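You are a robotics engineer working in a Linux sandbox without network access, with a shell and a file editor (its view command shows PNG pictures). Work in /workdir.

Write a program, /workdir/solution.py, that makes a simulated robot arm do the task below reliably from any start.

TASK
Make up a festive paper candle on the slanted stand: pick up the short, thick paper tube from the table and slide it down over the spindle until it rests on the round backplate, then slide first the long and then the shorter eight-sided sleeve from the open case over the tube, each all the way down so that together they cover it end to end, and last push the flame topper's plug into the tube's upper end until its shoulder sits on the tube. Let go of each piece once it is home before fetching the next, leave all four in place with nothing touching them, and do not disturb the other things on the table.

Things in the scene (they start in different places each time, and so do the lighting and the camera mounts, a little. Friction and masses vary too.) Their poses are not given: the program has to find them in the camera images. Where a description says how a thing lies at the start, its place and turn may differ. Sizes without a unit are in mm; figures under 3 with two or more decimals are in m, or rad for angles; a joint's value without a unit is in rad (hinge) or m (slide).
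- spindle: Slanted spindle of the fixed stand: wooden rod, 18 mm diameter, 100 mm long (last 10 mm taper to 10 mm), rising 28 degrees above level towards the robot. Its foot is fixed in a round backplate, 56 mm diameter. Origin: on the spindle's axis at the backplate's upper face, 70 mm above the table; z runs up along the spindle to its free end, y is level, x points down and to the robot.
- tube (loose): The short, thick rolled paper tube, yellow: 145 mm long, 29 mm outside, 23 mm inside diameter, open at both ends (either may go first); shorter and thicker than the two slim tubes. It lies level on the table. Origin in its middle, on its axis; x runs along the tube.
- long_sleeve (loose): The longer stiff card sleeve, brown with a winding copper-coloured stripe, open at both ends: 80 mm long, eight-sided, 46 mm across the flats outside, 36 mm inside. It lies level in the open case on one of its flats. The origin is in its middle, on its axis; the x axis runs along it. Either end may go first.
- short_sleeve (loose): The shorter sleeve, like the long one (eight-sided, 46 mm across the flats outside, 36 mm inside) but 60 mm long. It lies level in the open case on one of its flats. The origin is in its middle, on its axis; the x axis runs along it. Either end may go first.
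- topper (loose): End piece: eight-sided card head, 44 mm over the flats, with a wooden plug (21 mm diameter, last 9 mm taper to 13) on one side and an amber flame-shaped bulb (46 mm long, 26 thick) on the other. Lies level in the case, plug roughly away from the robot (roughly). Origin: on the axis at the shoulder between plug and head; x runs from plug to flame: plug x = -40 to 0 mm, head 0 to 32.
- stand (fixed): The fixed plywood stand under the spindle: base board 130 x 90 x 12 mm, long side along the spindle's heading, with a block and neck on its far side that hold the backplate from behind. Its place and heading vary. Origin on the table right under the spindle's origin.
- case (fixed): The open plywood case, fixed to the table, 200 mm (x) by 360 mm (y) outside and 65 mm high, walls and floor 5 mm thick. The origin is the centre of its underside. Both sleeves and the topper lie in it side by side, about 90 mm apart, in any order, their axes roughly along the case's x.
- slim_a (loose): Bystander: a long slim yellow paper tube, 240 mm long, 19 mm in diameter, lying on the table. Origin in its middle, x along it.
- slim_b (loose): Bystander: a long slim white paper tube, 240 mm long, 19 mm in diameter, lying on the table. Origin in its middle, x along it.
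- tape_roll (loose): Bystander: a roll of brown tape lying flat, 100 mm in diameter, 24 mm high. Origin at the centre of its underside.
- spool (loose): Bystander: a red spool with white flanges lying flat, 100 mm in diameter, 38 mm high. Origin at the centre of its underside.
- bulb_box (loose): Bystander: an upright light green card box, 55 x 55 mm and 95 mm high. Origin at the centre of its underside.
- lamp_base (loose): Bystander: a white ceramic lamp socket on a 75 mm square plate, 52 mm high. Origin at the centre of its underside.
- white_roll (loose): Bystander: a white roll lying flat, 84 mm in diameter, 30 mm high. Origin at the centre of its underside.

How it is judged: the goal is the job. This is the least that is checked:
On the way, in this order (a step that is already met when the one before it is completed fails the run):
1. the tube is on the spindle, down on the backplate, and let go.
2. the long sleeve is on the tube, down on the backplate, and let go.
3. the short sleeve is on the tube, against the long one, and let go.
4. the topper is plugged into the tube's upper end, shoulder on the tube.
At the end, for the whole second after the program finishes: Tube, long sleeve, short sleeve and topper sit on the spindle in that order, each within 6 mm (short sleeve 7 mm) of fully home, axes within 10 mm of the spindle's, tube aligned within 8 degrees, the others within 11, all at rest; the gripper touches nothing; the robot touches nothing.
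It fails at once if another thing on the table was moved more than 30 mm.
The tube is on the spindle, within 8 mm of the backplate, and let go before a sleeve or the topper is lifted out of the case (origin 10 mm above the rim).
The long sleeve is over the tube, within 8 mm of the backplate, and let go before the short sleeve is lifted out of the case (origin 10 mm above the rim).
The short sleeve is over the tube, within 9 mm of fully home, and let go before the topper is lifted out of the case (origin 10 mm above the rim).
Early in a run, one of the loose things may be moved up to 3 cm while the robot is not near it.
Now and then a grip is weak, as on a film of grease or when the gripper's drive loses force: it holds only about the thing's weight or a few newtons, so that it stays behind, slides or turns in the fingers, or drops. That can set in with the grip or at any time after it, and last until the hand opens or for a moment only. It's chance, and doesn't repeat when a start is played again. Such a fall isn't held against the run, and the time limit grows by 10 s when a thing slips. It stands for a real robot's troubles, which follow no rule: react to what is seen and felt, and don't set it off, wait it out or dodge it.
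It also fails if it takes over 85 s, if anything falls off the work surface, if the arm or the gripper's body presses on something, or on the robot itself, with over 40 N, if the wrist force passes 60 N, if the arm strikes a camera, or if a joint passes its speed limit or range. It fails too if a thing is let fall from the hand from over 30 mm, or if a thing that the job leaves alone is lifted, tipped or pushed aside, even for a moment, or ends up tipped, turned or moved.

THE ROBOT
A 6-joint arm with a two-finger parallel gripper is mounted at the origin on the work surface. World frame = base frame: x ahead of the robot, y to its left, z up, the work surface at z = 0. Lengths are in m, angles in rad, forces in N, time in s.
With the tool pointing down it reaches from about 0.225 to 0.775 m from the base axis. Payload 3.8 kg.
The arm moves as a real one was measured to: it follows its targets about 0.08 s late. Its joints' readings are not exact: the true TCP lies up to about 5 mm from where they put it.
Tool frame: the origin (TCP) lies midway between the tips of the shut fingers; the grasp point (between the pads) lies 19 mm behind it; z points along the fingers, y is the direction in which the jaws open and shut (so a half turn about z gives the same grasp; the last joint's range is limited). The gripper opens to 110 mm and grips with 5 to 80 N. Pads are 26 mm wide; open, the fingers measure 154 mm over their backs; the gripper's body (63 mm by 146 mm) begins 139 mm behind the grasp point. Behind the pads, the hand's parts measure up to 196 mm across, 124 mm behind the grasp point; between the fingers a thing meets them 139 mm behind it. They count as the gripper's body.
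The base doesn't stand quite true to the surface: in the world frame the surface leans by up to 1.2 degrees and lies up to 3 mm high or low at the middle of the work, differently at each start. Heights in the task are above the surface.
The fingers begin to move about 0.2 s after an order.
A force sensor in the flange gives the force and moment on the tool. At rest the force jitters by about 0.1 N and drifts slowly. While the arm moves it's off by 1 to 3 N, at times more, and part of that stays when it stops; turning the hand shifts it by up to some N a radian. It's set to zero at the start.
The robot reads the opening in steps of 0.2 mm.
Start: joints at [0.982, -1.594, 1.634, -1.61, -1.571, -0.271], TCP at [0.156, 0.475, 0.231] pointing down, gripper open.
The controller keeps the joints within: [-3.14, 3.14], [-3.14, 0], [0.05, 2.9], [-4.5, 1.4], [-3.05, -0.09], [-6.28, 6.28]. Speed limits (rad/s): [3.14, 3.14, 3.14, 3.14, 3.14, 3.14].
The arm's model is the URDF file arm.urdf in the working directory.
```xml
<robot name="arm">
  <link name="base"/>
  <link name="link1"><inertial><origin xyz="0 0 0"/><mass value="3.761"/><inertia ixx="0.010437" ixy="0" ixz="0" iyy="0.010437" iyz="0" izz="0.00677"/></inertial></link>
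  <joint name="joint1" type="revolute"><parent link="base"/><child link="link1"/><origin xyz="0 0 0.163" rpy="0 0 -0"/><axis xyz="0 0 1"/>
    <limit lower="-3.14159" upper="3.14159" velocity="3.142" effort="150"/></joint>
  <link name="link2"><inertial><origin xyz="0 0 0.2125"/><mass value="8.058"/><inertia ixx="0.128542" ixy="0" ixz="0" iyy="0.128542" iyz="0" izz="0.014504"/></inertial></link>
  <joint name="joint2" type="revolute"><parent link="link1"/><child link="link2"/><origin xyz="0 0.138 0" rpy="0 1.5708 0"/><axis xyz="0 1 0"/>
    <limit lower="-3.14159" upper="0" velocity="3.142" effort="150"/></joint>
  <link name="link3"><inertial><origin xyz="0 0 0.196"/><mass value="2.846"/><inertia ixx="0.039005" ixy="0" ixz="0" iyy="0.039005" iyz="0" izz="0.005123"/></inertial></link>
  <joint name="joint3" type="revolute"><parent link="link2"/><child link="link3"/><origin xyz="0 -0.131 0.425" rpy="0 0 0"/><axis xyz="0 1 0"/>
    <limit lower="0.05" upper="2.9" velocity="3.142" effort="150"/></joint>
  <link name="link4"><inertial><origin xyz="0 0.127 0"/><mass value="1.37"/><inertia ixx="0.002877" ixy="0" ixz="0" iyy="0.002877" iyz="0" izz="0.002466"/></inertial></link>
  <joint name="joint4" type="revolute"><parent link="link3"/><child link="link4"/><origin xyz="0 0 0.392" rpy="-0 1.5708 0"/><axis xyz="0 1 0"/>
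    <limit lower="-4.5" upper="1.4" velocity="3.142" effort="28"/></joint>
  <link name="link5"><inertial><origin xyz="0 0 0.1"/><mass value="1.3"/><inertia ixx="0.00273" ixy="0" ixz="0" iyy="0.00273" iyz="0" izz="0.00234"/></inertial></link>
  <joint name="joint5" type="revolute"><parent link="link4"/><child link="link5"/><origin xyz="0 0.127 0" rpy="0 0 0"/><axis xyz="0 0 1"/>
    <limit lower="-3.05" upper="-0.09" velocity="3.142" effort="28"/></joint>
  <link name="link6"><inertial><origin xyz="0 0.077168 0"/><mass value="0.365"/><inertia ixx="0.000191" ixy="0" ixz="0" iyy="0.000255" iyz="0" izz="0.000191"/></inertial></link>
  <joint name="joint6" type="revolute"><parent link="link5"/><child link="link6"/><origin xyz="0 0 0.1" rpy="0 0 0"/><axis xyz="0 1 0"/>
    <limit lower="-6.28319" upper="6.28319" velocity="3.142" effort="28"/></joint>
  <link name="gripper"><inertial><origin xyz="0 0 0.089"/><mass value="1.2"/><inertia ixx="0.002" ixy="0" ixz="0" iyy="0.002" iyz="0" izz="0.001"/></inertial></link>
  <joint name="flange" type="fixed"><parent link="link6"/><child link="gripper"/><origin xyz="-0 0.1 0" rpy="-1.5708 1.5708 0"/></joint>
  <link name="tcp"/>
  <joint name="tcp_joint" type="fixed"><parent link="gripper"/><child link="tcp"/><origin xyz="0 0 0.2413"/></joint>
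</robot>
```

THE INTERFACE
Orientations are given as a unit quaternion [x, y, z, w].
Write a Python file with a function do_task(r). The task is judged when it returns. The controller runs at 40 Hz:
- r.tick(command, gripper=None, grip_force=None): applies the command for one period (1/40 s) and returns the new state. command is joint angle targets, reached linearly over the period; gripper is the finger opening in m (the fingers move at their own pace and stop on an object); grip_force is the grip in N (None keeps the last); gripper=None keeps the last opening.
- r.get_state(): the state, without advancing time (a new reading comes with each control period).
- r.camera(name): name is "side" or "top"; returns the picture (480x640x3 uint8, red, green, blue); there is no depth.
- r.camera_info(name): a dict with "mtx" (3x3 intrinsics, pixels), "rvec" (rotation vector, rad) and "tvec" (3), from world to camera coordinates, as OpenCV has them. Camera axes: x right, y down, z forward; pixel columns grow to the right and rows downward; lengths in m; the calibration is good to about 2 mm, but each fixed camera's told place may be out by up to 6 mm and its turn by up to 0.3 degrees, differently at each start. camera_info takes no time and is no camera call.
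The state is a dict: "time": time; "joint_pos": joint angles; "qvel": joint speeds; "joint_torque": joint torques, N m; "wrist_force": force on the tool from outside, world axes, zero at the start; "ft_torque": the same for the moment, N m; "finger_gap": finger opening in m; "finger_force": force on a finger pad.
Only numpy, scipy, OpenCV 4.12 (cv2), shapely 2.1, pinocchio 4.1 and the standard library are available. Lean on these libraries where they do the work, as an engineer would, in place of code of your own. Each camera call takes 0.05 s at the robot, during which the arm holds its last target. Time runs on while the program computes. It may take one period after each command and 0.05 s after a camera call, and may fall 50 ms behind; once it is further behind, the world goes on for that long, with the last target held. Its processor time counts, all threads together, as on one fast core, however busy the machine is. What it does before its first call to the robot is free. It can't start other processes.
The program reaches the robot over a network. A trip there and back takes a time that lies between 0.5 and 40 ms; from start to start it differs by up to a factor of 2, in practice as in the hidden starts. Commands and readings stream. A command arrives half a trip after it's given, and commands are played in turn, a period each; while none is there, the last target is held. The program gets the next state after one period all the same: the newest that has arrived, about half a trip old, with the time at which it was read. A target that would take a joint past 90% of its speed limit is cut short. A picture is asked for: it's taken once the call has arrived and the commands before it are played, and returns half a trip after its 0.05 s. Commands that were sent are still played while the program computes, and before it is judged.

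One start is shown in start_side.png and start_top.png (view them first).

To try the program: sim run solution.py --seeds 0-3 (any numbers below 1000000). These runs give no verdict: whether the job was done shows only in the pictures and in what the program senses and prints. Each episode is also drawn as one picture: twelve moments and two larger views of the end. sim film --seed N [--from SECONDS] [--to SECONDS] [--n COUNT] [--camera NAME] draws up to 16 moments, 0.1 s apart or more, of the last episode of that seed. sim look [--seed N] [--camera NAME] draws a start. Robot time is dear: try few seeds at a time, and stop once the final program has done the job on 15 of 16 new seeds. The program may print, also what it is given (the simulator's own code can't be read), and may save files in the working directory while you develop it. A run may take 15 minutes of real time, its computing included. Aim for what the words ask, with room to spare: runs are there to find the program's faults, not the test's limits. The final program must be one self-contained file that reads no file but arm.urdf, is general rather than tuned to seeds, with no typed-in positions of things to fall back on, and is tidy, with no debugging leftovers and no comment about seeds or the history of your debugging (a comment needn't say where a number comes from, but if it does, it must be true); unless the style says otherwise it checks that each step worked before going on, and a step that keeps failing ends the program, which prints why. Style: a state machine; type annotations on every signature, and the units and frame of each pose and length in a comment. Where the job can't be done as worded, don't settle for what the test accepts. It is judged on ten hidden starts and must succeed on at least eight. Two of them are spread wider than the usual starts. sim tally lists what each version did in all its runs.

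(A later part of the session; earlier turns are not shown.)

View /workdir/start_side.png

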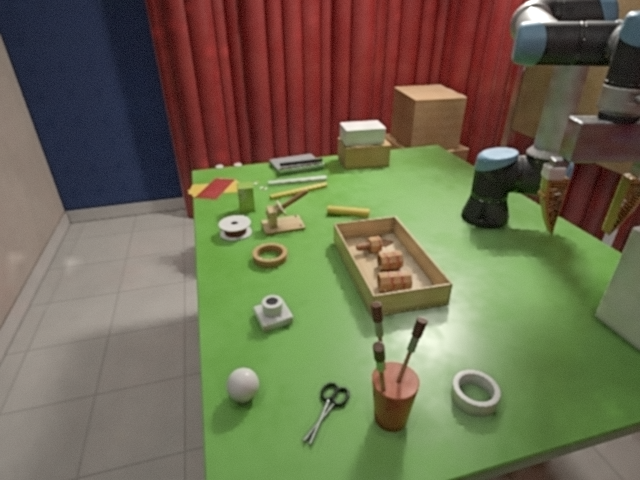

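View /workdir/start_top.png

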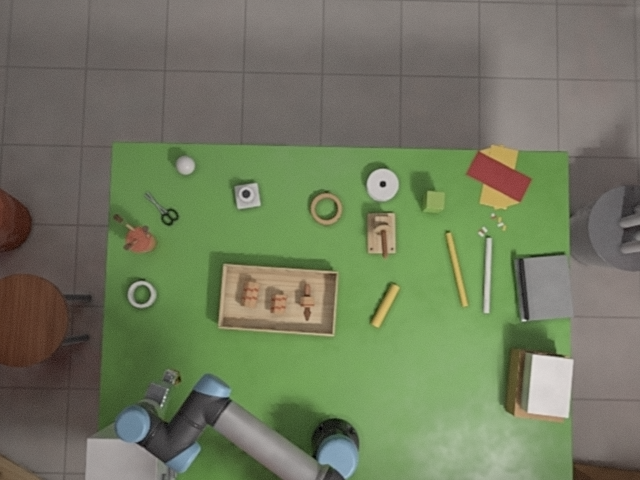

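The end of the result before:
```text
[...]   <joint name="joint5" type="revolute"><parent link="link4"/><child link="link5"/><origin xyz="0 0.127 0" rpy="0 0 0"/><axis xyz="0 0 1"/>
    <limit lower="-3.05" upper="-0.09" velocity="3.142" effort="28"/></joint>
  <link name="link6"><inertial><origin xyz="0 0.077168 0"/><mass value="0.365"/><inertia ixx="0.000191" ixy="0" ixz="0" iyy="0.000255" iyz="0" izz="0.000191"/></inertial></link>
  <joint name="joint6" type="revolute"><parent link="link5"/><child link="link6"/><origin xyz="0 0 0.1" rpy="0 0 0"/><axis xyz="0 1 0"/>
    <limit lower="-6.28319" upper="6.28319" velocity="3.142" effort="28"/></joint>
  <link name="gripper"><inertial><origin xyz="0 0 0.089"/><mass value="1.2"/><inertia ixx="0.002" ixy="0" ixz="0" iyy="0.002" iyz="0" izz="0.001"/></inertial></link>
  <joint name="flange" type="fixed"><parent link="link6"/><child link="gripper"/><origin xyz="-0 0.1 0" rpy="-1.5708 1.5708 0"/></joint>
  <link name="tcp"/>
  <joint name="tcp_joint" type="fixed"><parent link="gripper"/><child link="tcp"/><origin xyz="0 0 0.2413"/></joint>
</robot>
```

```bash
cd /workdir; sim look --seed 1; sim look --seed 2 --camera top; ls pics; sim tally; python3 -c "import matplotlib, PIL"; pip list 2>/dev/null
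```

```text
picture: /workdir/pics/look_1.png
picture: /workdir/pics/look_2.png
look_1.png
look_2.png
no runs yet
Traceback (most recent call last):
  File "<string>", line 1, in <module>
    import matplotlib, PIL
ModuleNotFoundError: No module named 'matplotlib'
```

```bash
cd /workdir; mkdir -p data; cat > cap.py <<'E'
import numpy as np, pickle, os, time
def do_task(r):
    d={'state':r.get_state()}
    for c in ('top','side'):
        d[c+'_info']=r.camera_info(c)
        d[c]=[r.camera(c) for _ in range(3)]
    n=len([f for f in os.listdir('data') if f.startswith('cap')])
    name='data/cap_%s.pkl'%(str(abs(d['top_info']['tvec'][0]))[2:9].replace('.',''))
    pickle.dump(d,open(name,'wb'))
    print(name,d['top_info'],d['side_info'],d['state'],r.get_state()['time'])
E
sim run cap.py --seeds 0-3; ls data pics; python3 -c "
import cv2
print(cv2.imread('pics/look_1.png').shape,cv2.imread('pics/look_2.png').shape)"
```

View /workdir/pics/look_1.png

```text
seed 0: ran (1.77 s)
  peaks (forces smoothed over 0.04 s; joint_speed as a share of its limit): {'wrist_N': 0.03, 'joint_speed': 0.0}
  printed:
    data/cap_0723253.pkl {'mtx': array([[641.65512996,   0.        , 319.8567991 ],
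           [  0.        , 641.65512996, 242.58964678],
           [  0.        ,   0.        ,   1.        ]]), 'rvec': array([ 2.1626576 , -2.17964613,  0.08502682]), 'tvec': array([0.07232536, 0.62451522, 2.00676456])} {'mtx': array([[412.44516196,   0.        , 314.17487282],
           [  0.        , 412.44516196, 240.26941084],
           [  0.        ,   0.        ,   1.        ]]), 'rvec': array([ 0.27907205,  2.60052766, -1.49092667]), 'tvec': array([ 0.59103541, -0.03047737,  1.36356949])} {'time': 0.0, 'joint_pos': array([ 0.981696, -1.594308,  1.633812, -1.610304, -1.5708  , -0.271308]), 'qvel': array([ 0.00022901, -0.00045719, -0.00096323, -0.0008279 , -0.00101928,
            0.00025539]), 'joint_torque': array([-1.04916153e-02, -2.40496487e+01, -2.45208735e+01, -2.78716015e+00,
           -2.49533573e-02,  1.81695016e-03]), 'wrist_force': array([0., 0., 0.]), 'ft_torque': array([-5.24791348e-05, -7.38398192e-04,  4.46664746e-04]), 'finger_force': 0.0, 'finger_gap': 0.110556} 0.4583
seed 1: ran (1.8 s)
  peaks (forces smoothed over 0.04 s; joint_speed as a share of its limit): {'wrist_N': 0.02, 'joint_speed': 0.0}
  printed:
    data/cap_0958721.pkl {'mtx': array([[641.65512996,   0.        , 319.8567991 ],
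           [  0.        , 641.65512996, 242.58964678],
           [  0.        ,   0.        ,   1.        ]]), 'rvec': array([ 2.1592891 , -2.20417722,  0.08239465]), 'tvec': array([0.09587214, 0.6159135 , 2.03535836])} {'mtx': array([[412.44516196,   0.        , 314.17487282],
           [  0.        , 412.44516196, 240.26941084],
           [  0.        ,   0.        ,   1.        ]]), 'rvec': array([ 0.33106917,  2.59513768, -1.5063966 ]), 'tvec': array([ 0.58072205, -0.05494764,  1.38886437])} {'time': 0.0, 'joint_pos': array([ 0.981696, -1.594296,  1.6338  , -1.610304, -1.5708  , -0.271296]), 'qvel': array([-0.00011   ,  0.00026112, -0.00117083,  0.00043756,  0.00070828,
            0.00074827]), 'joint_torque': array([-4.87857942e-01, -2.32336257e+01, -2.45867695e+01, -2.83681651e+00,
           -3.74894309e-02,  4.05291444e-03]), 'wrist_force': array([0., 0., 0.]), 'ft_torque': array([0.00855846, 0.00570531, 0.00322492]), 'finger_force': 0.0, 'finger_gap': 0.110556} 0.4833
seed 2: ran (1.74 s)
  peaks (forces smoothed over 0.04 s; joint_speed as a share of its limit): {'wrist_N': 0.02, 'joint_speed': 0.0}
  printed:
    data/cap_0591281.pkl {'mtx': array([[641.65512996,   0.        , 319.8567991 ],
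           [  0.        , 641.65512996, 242.58964678],
           [  0.        ,   0.        ,   1.        ]]), 'rvec': array([ 2.18589047, -2.1593346 ,  0.10576509]), 'tvec': array([0.0591281 , 0.62826464, 2.02884598])} {'mtx': array([[412.44516196,   0.        , 314.17487282],
           [  0.        , 412.44516196, 240.26941084],
           [  0.        ,   0.        ,   1.        ]]), 'rvec': array([ 0.28072352,  2.63647327, -1.47251223]), 'tvec': array([ 0.60578865, -0.04318003,  1.38305315])} {'time': 0.0, 'joint_pos': array([ 0.981708, -1.594296,  1.6338  , -1.610304, -1.5708  , -0.271296]), 'qvel': array([-3.62107235e-04, -2.19575757e-04,  8.72990062e-04,  9.43751140e-05,
            3.24659671e-04, -9.06716135e-04]), 'joint_torque': array([ 1.04159370e-01, -2.42473512e+01, -2.45043814e+01, -2.77563059e+00,
           -2.02350209e-02, -3.27829396e-03]), 'wrist_force': array([0., 0., 0.]), 'ft_torque': array([-0.00013138,  0.00124336,  0.00093761]), 'finger_force': 0.0, 'finger_gap': 0.110556} 0.4333
seed 3: ran (1.74 s)
  peaks (forces smoothed over 0.04 s; joint_speed as a share of its limit): {'wrist_N': 0.02, 'joint_speed': 0.0}
  printed:
    data/cap_0756812.pkl {'mtx': array([[641.65512996,   0.        , 319.8567991 ],
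           [  0.        , 641.65512996, 242.58964678],
           [  0.        ,   0.        ,   1.        ]]), 'rvec': array([ 2.19363572, -2.14352663,  0.09262111]), 'tvec': array([0.07568122, 0.60526654, 2.02490401])} {'mtx': array([[412.44516196,   0.        , 314.17487282],
           [  0.        , 412.44516196, 240.26941084],
           [  0.        ,   0.        ,   1.        ]]), 'rvec': array([ 0.30045389,  2.59968892, -1.54187073]), 'tvec': array([ 0.57674404, -0.02490229,  1.36778867])} {'time': 0.0, 'joint_pos': array([ 0.981708, -1.594296,  1.6338  , -1.610304, -1.570788, -0.271296]), 'qvel': array([-0.00028499,  0.00033634,  0.00013441,  0.00060006, -0.00017867,
           -0.00031646]), 'joint_torque': array([ 5.66917278e-01, -2.43513449e+01, -2.44941375e+01, -2.76412498e+00,
            2.93211963e-02, -6.45193364e-04]), 'wrist_force': array([0., 0., 0.]), 'ft_torque': array([-0.0067376 ,  0.00105529,  0.00513624]), 'finger_force': 0.0, 'finger_gap': 0.110556} 0.4333
4 run
data:
cap_0591281.pkl
cap_0723253.pkl
cap_0756812.pkl
cap_0958721.pkl

pics:
look_1.png
look_2.png
(480, 640, 3) (480, 640, 3)
```

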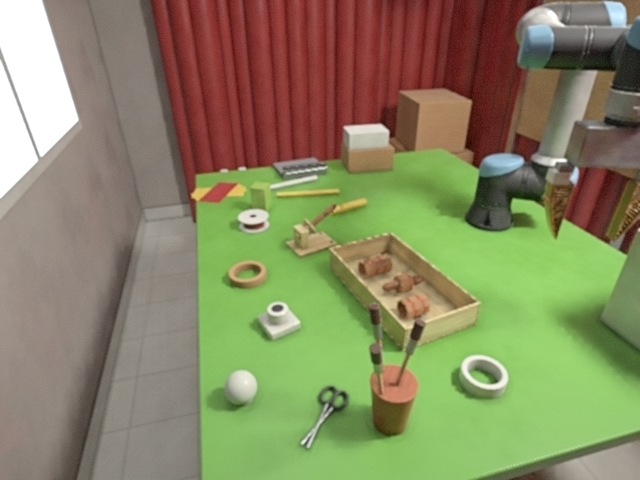

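```bash
cd /workdir; mv data/cap_0723253.pkl data/s0.pkl; mv data/cap_0958721.pkl data/s1.pkl; mv data/cap_0591281.pkl data/s2.pkl; mv data/cap_0756812.pkl data/s3.pkl
mkdir -p looks; for s in $(seq 4 27); do for c in top side; do sim look --seed $s --camera $c >/dev/null; mv pics/look_$s.png looks/${c}_$s.png; done; done
cat > v1.py <<'E'
import cv2,pickle,numpy as np
rows=[]
for s in range(4):
    d=pickle.load(open(f'data/s{s}.pkl','rb'))
    t=np.mean(d['top'],0).astype(np.uint8); u=np.mean(d['side'],0).astype(np.uint8)
    print(np.std(d['top'][0].astype(float)-d['top'][1])/1.414)
    for c in('top','side'):
        i=d[c+'_info'];R=cv2.Rodrigues(i['rvec'])[0];print(c,-R.T@i['tvec'])
    rows.append(np.hstack([cv2.resize(t[200:360,200:440],None,fx=4,fy=4,interpolation=cv2.INTER_CUBIC),cv2.resize(u[180:340,245:485],None,fx=4,fy=4,interpolation=cv2.INTER_CUBIC)]))
cv2.imwrite('z1.png',np.vstack(rows[:2])[...,::-1]);cv2.imwrite('z2.png',np.vstack(rows[2:])[...,::-1])
ims=[cv2.resize(cv2.imread(f'looks/top_{s}.png')[140:390,170:520],None,fx=1.3,fy=1.3) for s in range(4,28)]
cv2.imwrite('z3.png',np.vstack([np.hstack(ims[i:i+4]) for i in range(0,24,4)]))
ims=[cv2.resize(cv2.imread(f'looks/side_{s}.png')[140:390,170:520],None,fx=1.3,fy=1.3) for s in range(4,28)]
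cv2.imwrite('z4.png',np.vstack([np.hstack(ims[i:i+4]) for i in range(0,24,4)]))
E
python3 v1.py
```

View /workdir/z1.png

View /workdir/z3.png

View /workdir/z4.png

```text
2.230920337974118
top [0.44497045 0.04718744 2.05478195]
side [0.85729348 1.02768793 0.64689944]
2.379642440044641
top [0.46024526 0.08259103 2.07667465]
side [0.86699073 1.05020812 0.64388786]
2.4268787437259025
top [0.42980724 0.06792115 2.07968293]
side [0.85095788 1.04316494 0.68509708]
2.424806544562298
top [0.40997193 0.06883141 2.07352279]
side [0.82395314 1.05501365 0.64198682]
mv: cannot stat 'pics/look_4.png': No such file or directory
mv: cannot stat 'pics/look_5.png': No such file or directory
mv: cannot stat 'pics/look_6.png': No such file or directory
mv: cannot stat 'pics/look_7.png': No such file or directory
mv: cannot stat 'pics/look_8.png': No such file or directory
mv: cannot stat 'pics/look_9.png': No such file or directory
mv: cannot stat 'pics/look_10.png': No such file or directory
mv: cannot stat 'pics/look_11.png': No such file or directory
mv: cannot stat 'pics/look_12.png': No such file or directory
mv: cannot stat 'pics/look_13.png': No such file or directory
mv: cannot stat 'pics/look_14.png': No such file or directory
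mv: cannot stat 'pics/look_15.png': No such file or directory
mv: cannot stat 'pics/look_16.png': No such file or directory
mv: cannot stat 'pics/look_17.png': No such file or directory
mv: cannot stat 'pics/look_18.png': No such file or directory
mv: cannot stat 'pics/look_19.png': No such file or directory
mv: cannot stat 'pics/look_20.png': No such file or directory
mv: cannot stat 'pics/look_21.png': No such file or directory
mv: cannot stat 'pics/look_22.png': No such file or directory
mv: cannot stat 'pics/look_23.png': No such file or directory
mv: cannot stat 'pics/look_24.png': No such file or directory
mv: cannot stat 'pics/look_25.png': No such file or directory
mv: cannot stat 'pics/look_26.png': No such file or directory
mv: cannot stat 'pics/look_27.png': No such file or directory
[ WARN:0@0.439] global loadsave.cpp:275 findDecoder imread_('looks/top_4.png'): can't open/read file: check file path/integrity
Traceback (most recent call last):
  File "/workdir/v1.py", line 11, in <module>
    ims=[cv2.resize(cv2.imread(f'looks/top_{s}.png')[140:390,170:520],None,fx=1.3,fy=1.3) for s in range(4,28)]
                    ~~~~~~~~~~~~~~~~~~~~~~~~~~~~~~~~^^^^^^^^^^^^^^^^^
TypeError: 'NoneType' object is not subscriptable
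```

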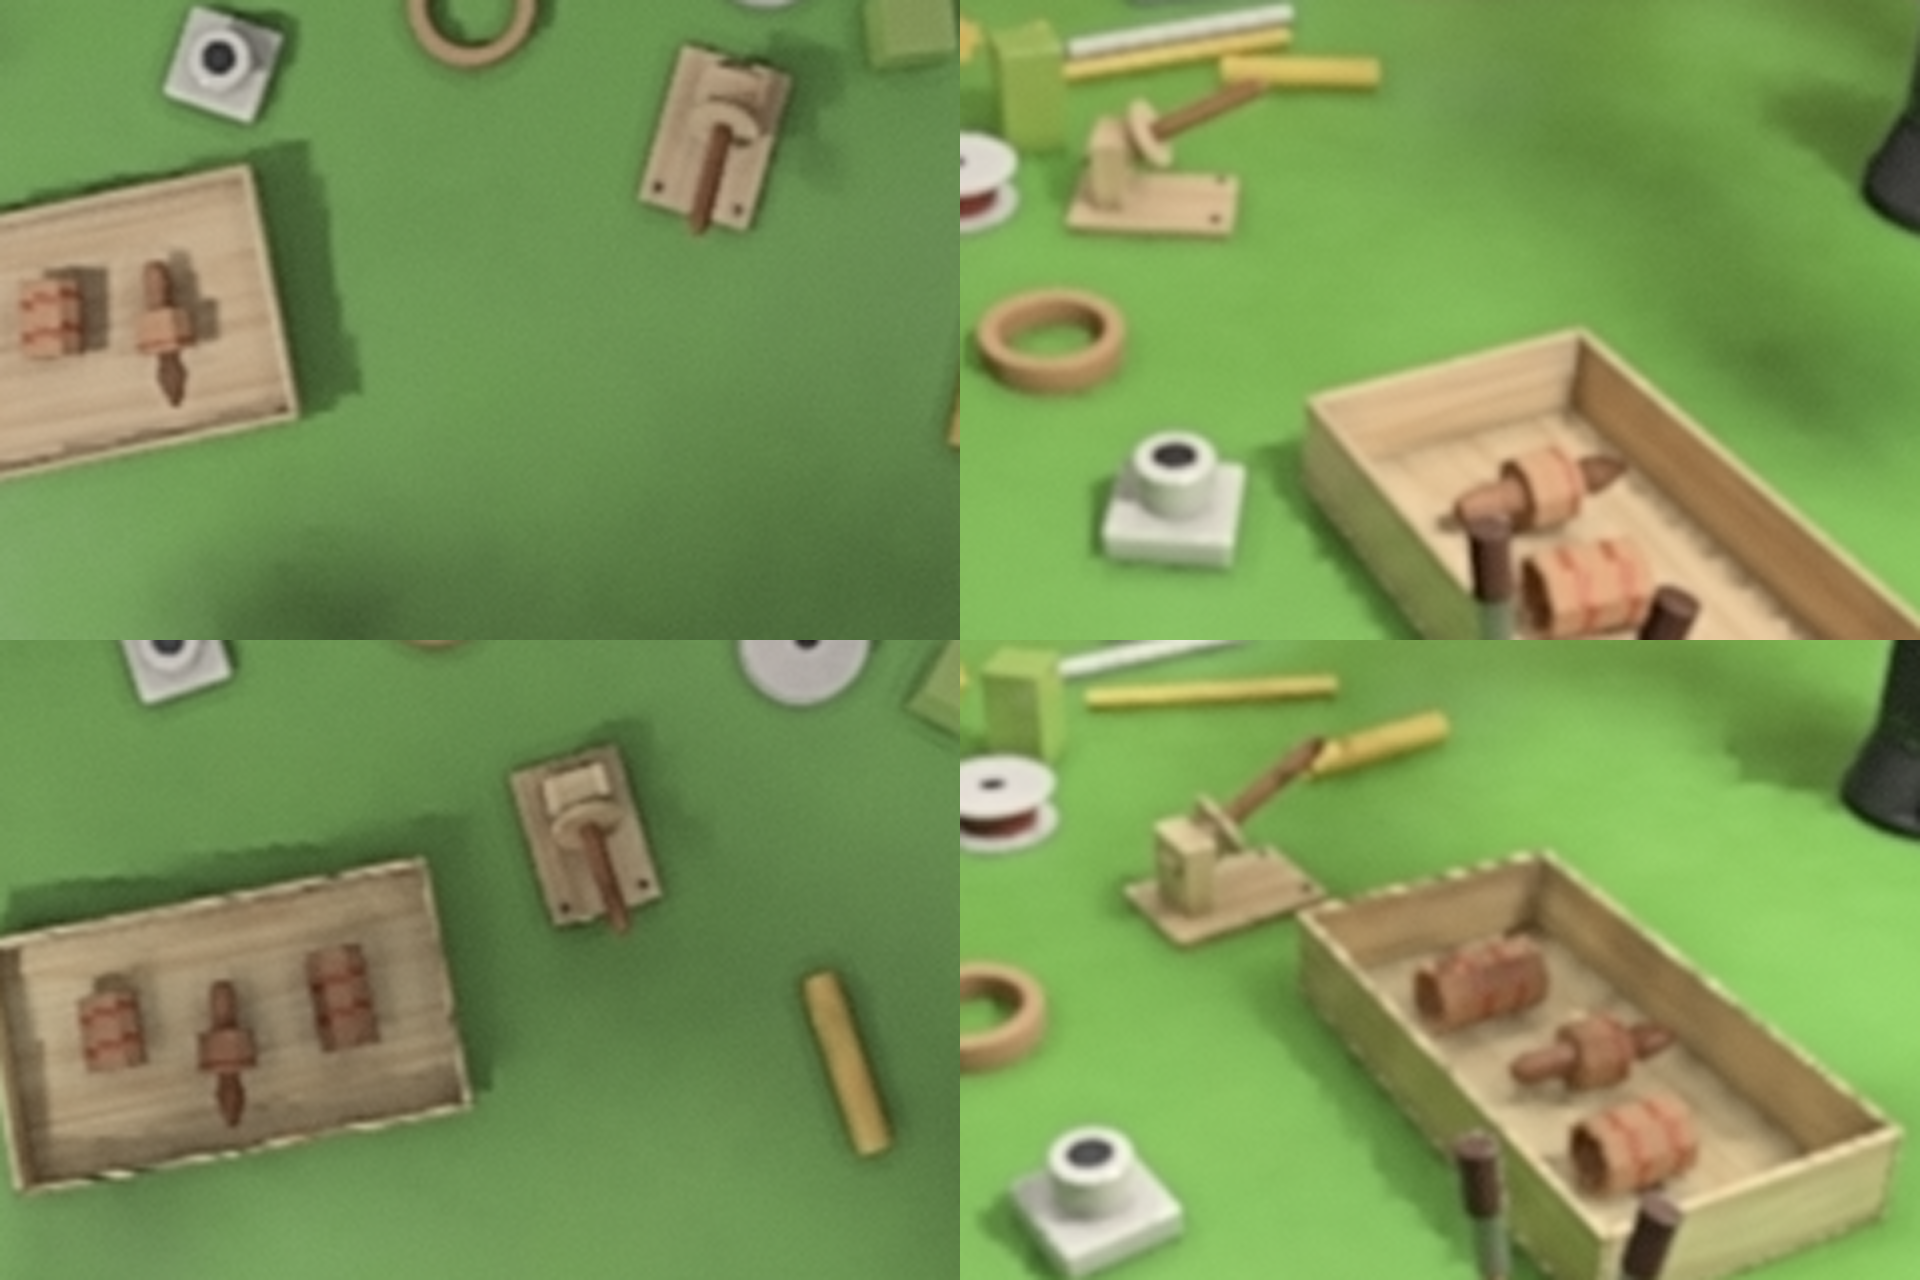

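```text
The path /workdir/z3.png does not exist. Please provide a valid path.
```

```text
The path /workdir/z4.png does not exist. Please provide a valid path.
```

```bash
cd /workdir; ls pics looks; sim look --seed 4 --camera top
```

```text
looks:
side_4.png
top_10.png
top_11.png
top_12.png
top_13.png
top_14.png
top_15.png
top_16.png
top_17.png
top_18.png
top_19.png
top_20.png
top_21.png
top_22.png
top_23.png
top_24.png
top_25.png
top_26.png
top_27.png
top_5.png
top_6.png
top_7.png
top_8.png
top_9.png

pics:
look_1.png
look_2.png
look_28.png
look_29.png
look_3.png
look_30.png
look_31.png
look_32.png
look_33.png
look_34.png
look_35.png
look_36.png
look_37.png
look_38.png
look_39.png
look_40.png
look_41.png
look_42.png
look_43.png
look_44.png
look_45.png
look_46.png
look_47.png
look_48.png
look_49.png
look_50.png
picture: /workdir/pics/look_51.png
```

```bash
cd /workdir; mv looks/side_4.png pics/look_4.png; for n in $(seq 5 27); do mv looks/top_$n.png pics/look_$n.png; done
for n in $(seq 3 50); do s=$((4+(n-3)/2)); if ((n%2)); then c=top; else c=side; fi; cp pics/look_$n.png looks/${c}_$s.png; done; python3 v1.py >/dev/null
```

View /workdir/z3.png

View /workdir/z4.png

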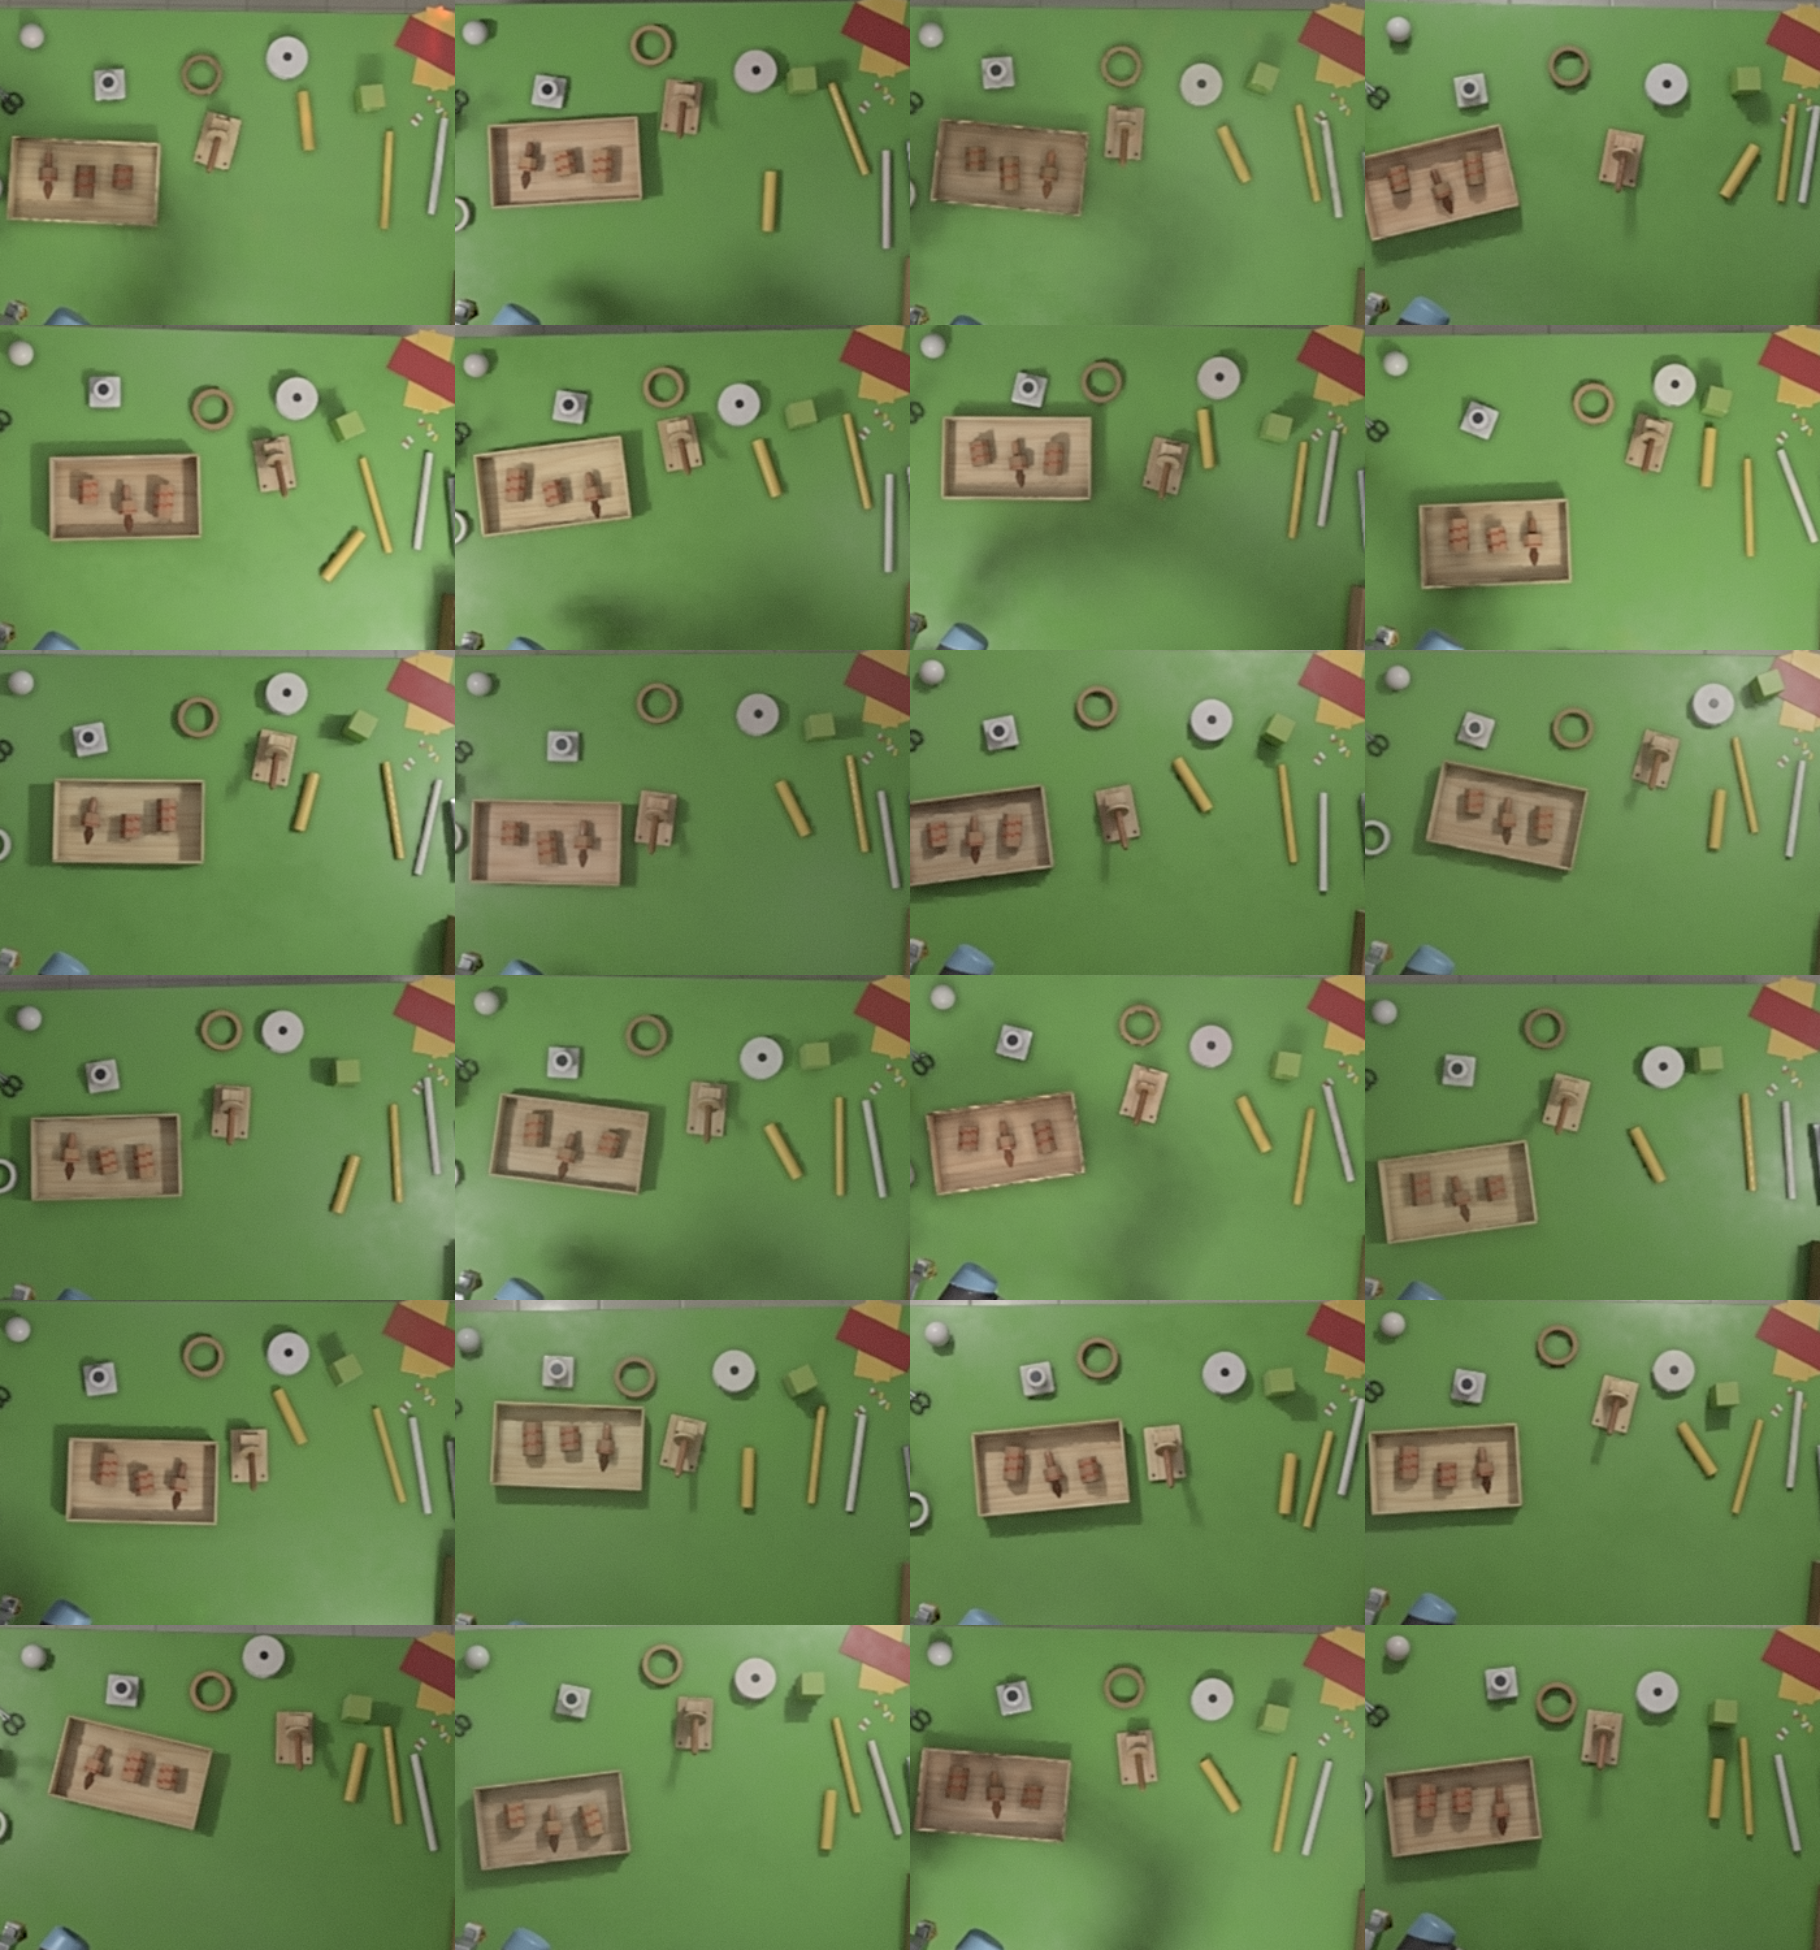

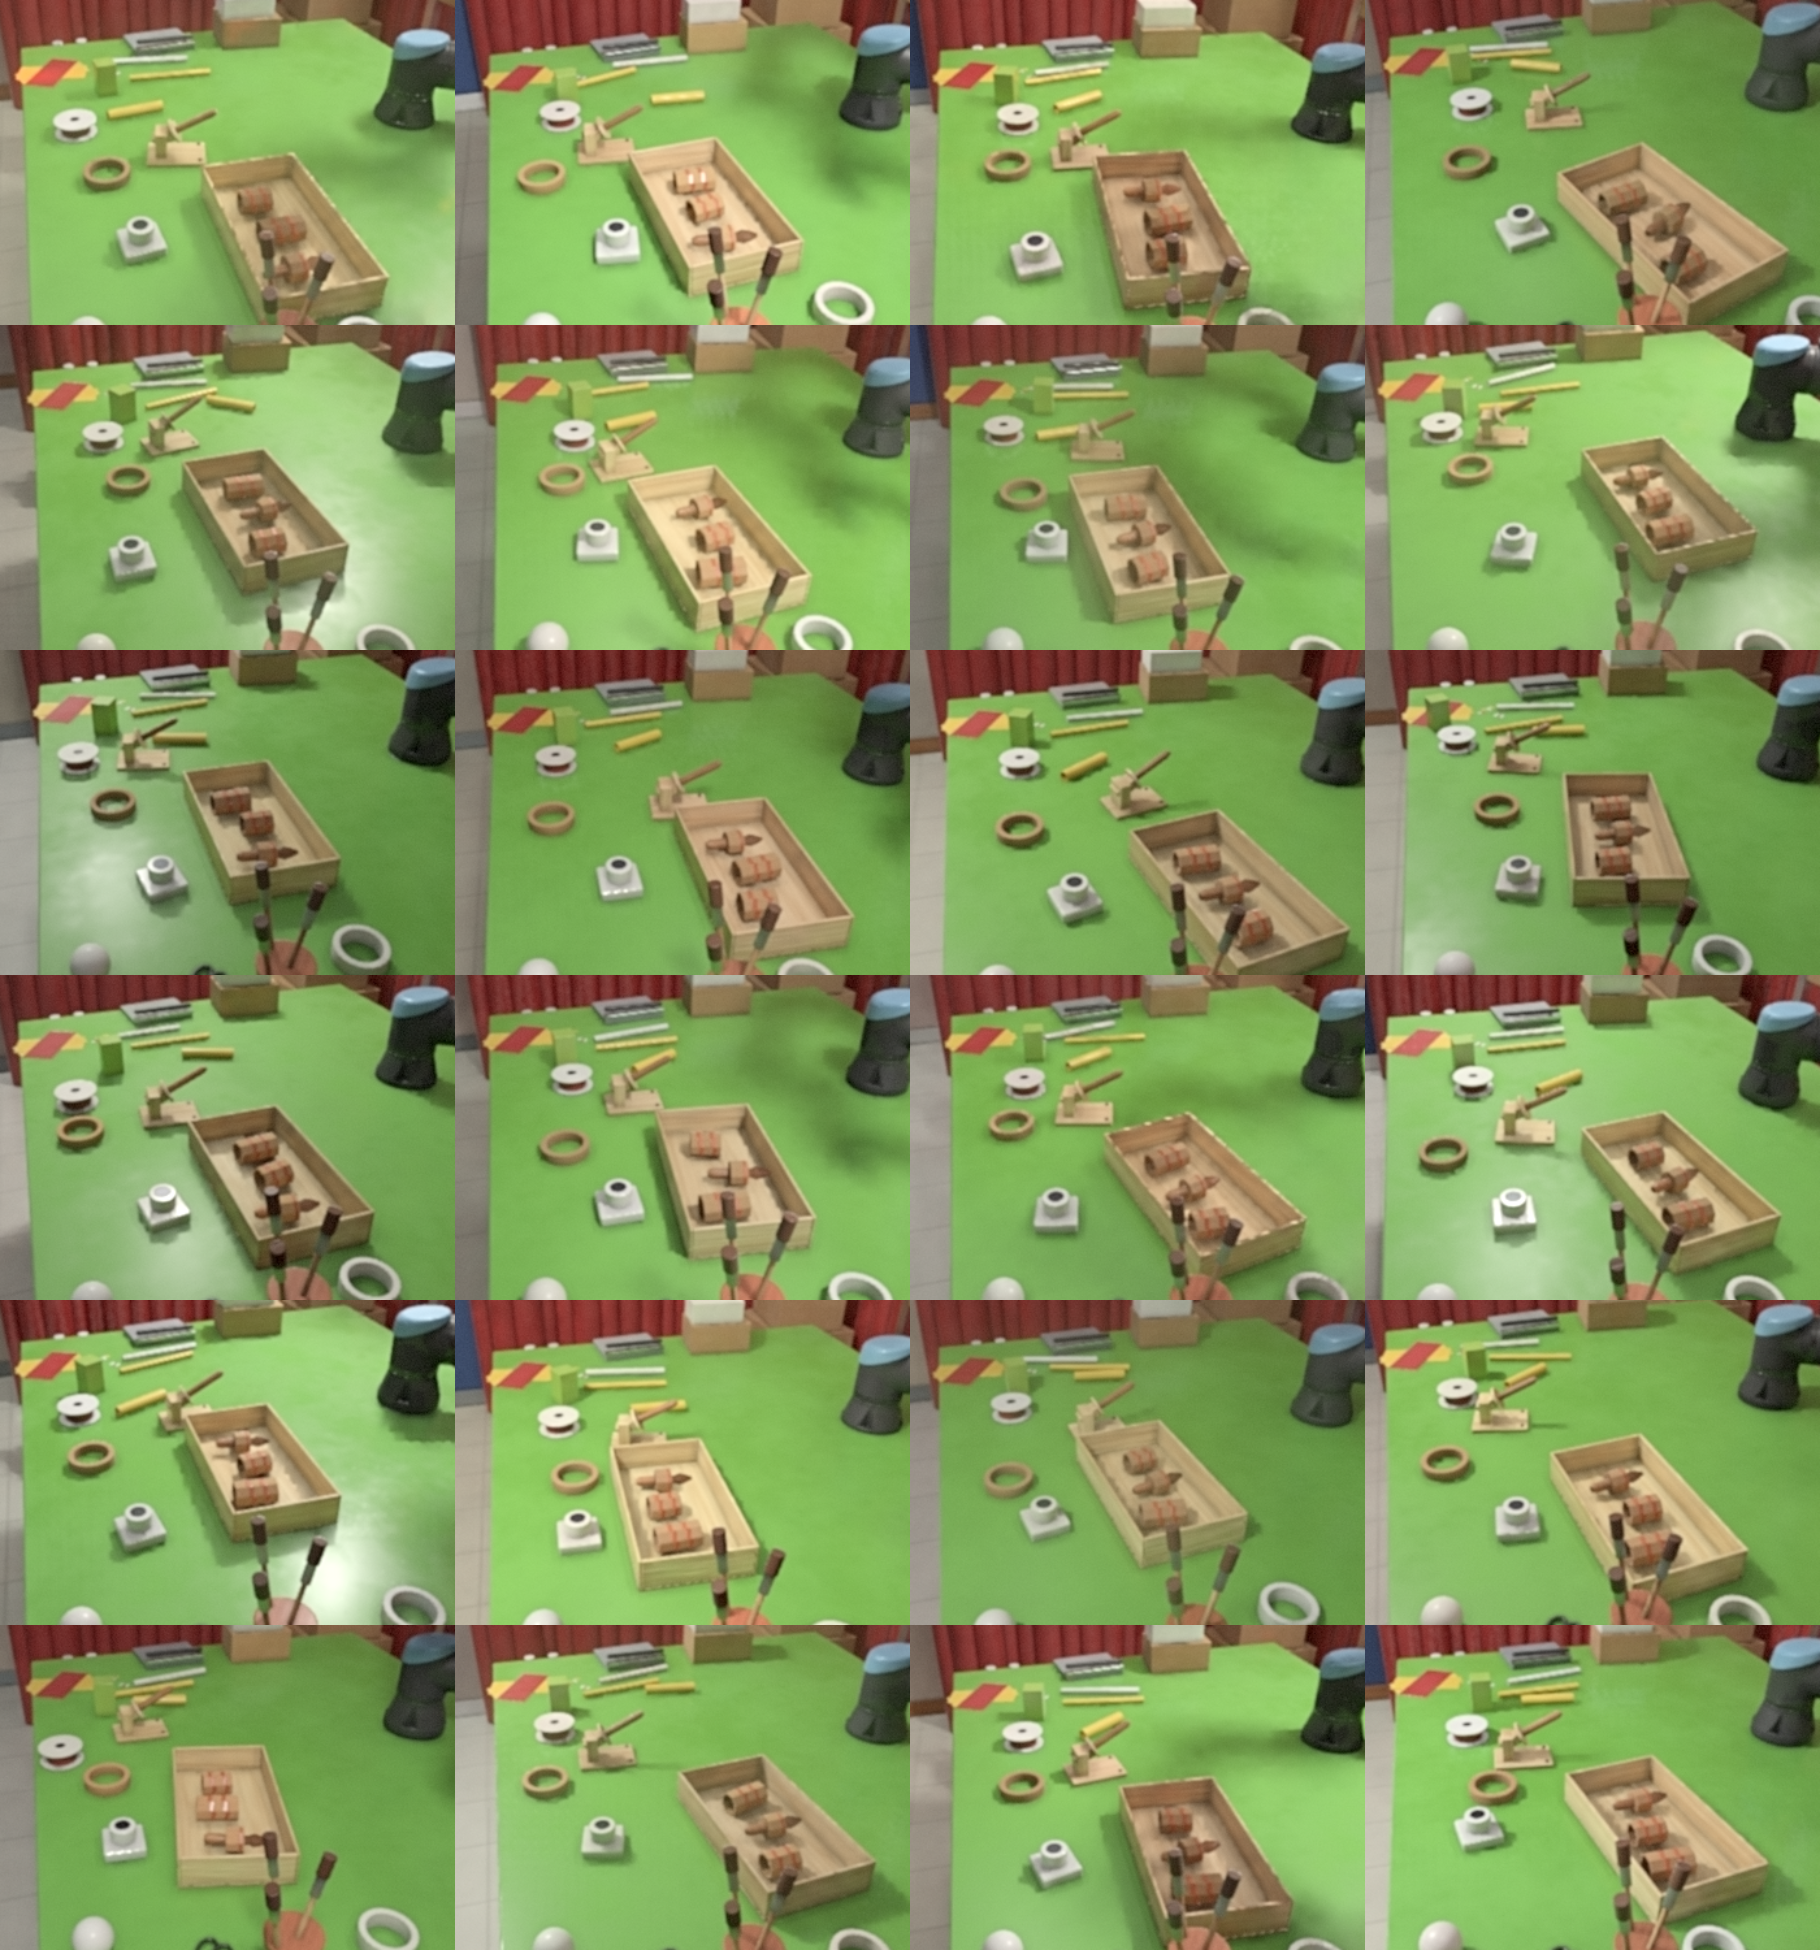

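```bash
cd /workdir; cat > v2.py <<'E'
import cv2,numpy as np
rows=[]
for s in (4,13,15,23,26):
    im=cv2.imread(f'looks/top_{s}.png')[170:340,170:500]
    f=cv2.GaussianBlur(im.astype(np.float32),(0,0),0.6)+4
    a=np.log(f[...,2]/f[...,1]);b=np.log(f[...,1]/f[...,0])
    cm=lambda v,lo,hi:cv2.applyColorMap(np.clip((v-lo)/(hi-lo)*255,0,255).astype(np.uint8),cv2.COLORMAP_TURBO)
    rows.append(np.hstack([im,cm(a,-0.1,0.6),cm(b,0,1)]))
bar=cv2.applyColorMap(np.tile(np.linspace(0,255,330).astype(np.uint8),(10,3)),cv2.COLORMAP_TURBO)
cv2.imwrite('z1.png',cv2.resize(np.vstack(rows+[bar]),None,fx=2,fy=2,interpolation=cv2.INTER_NEAREST))
cv2.imwrite('z2.png',cv2.resize(cv2.imread('looks/side_20.png')[80:270,490:640],None,fx=5,fy=5,interpolation=cv2.INTER_CUBIC))
E
python3 v2.py
```

View /workdir/z1.png

View /workdir/z2.png

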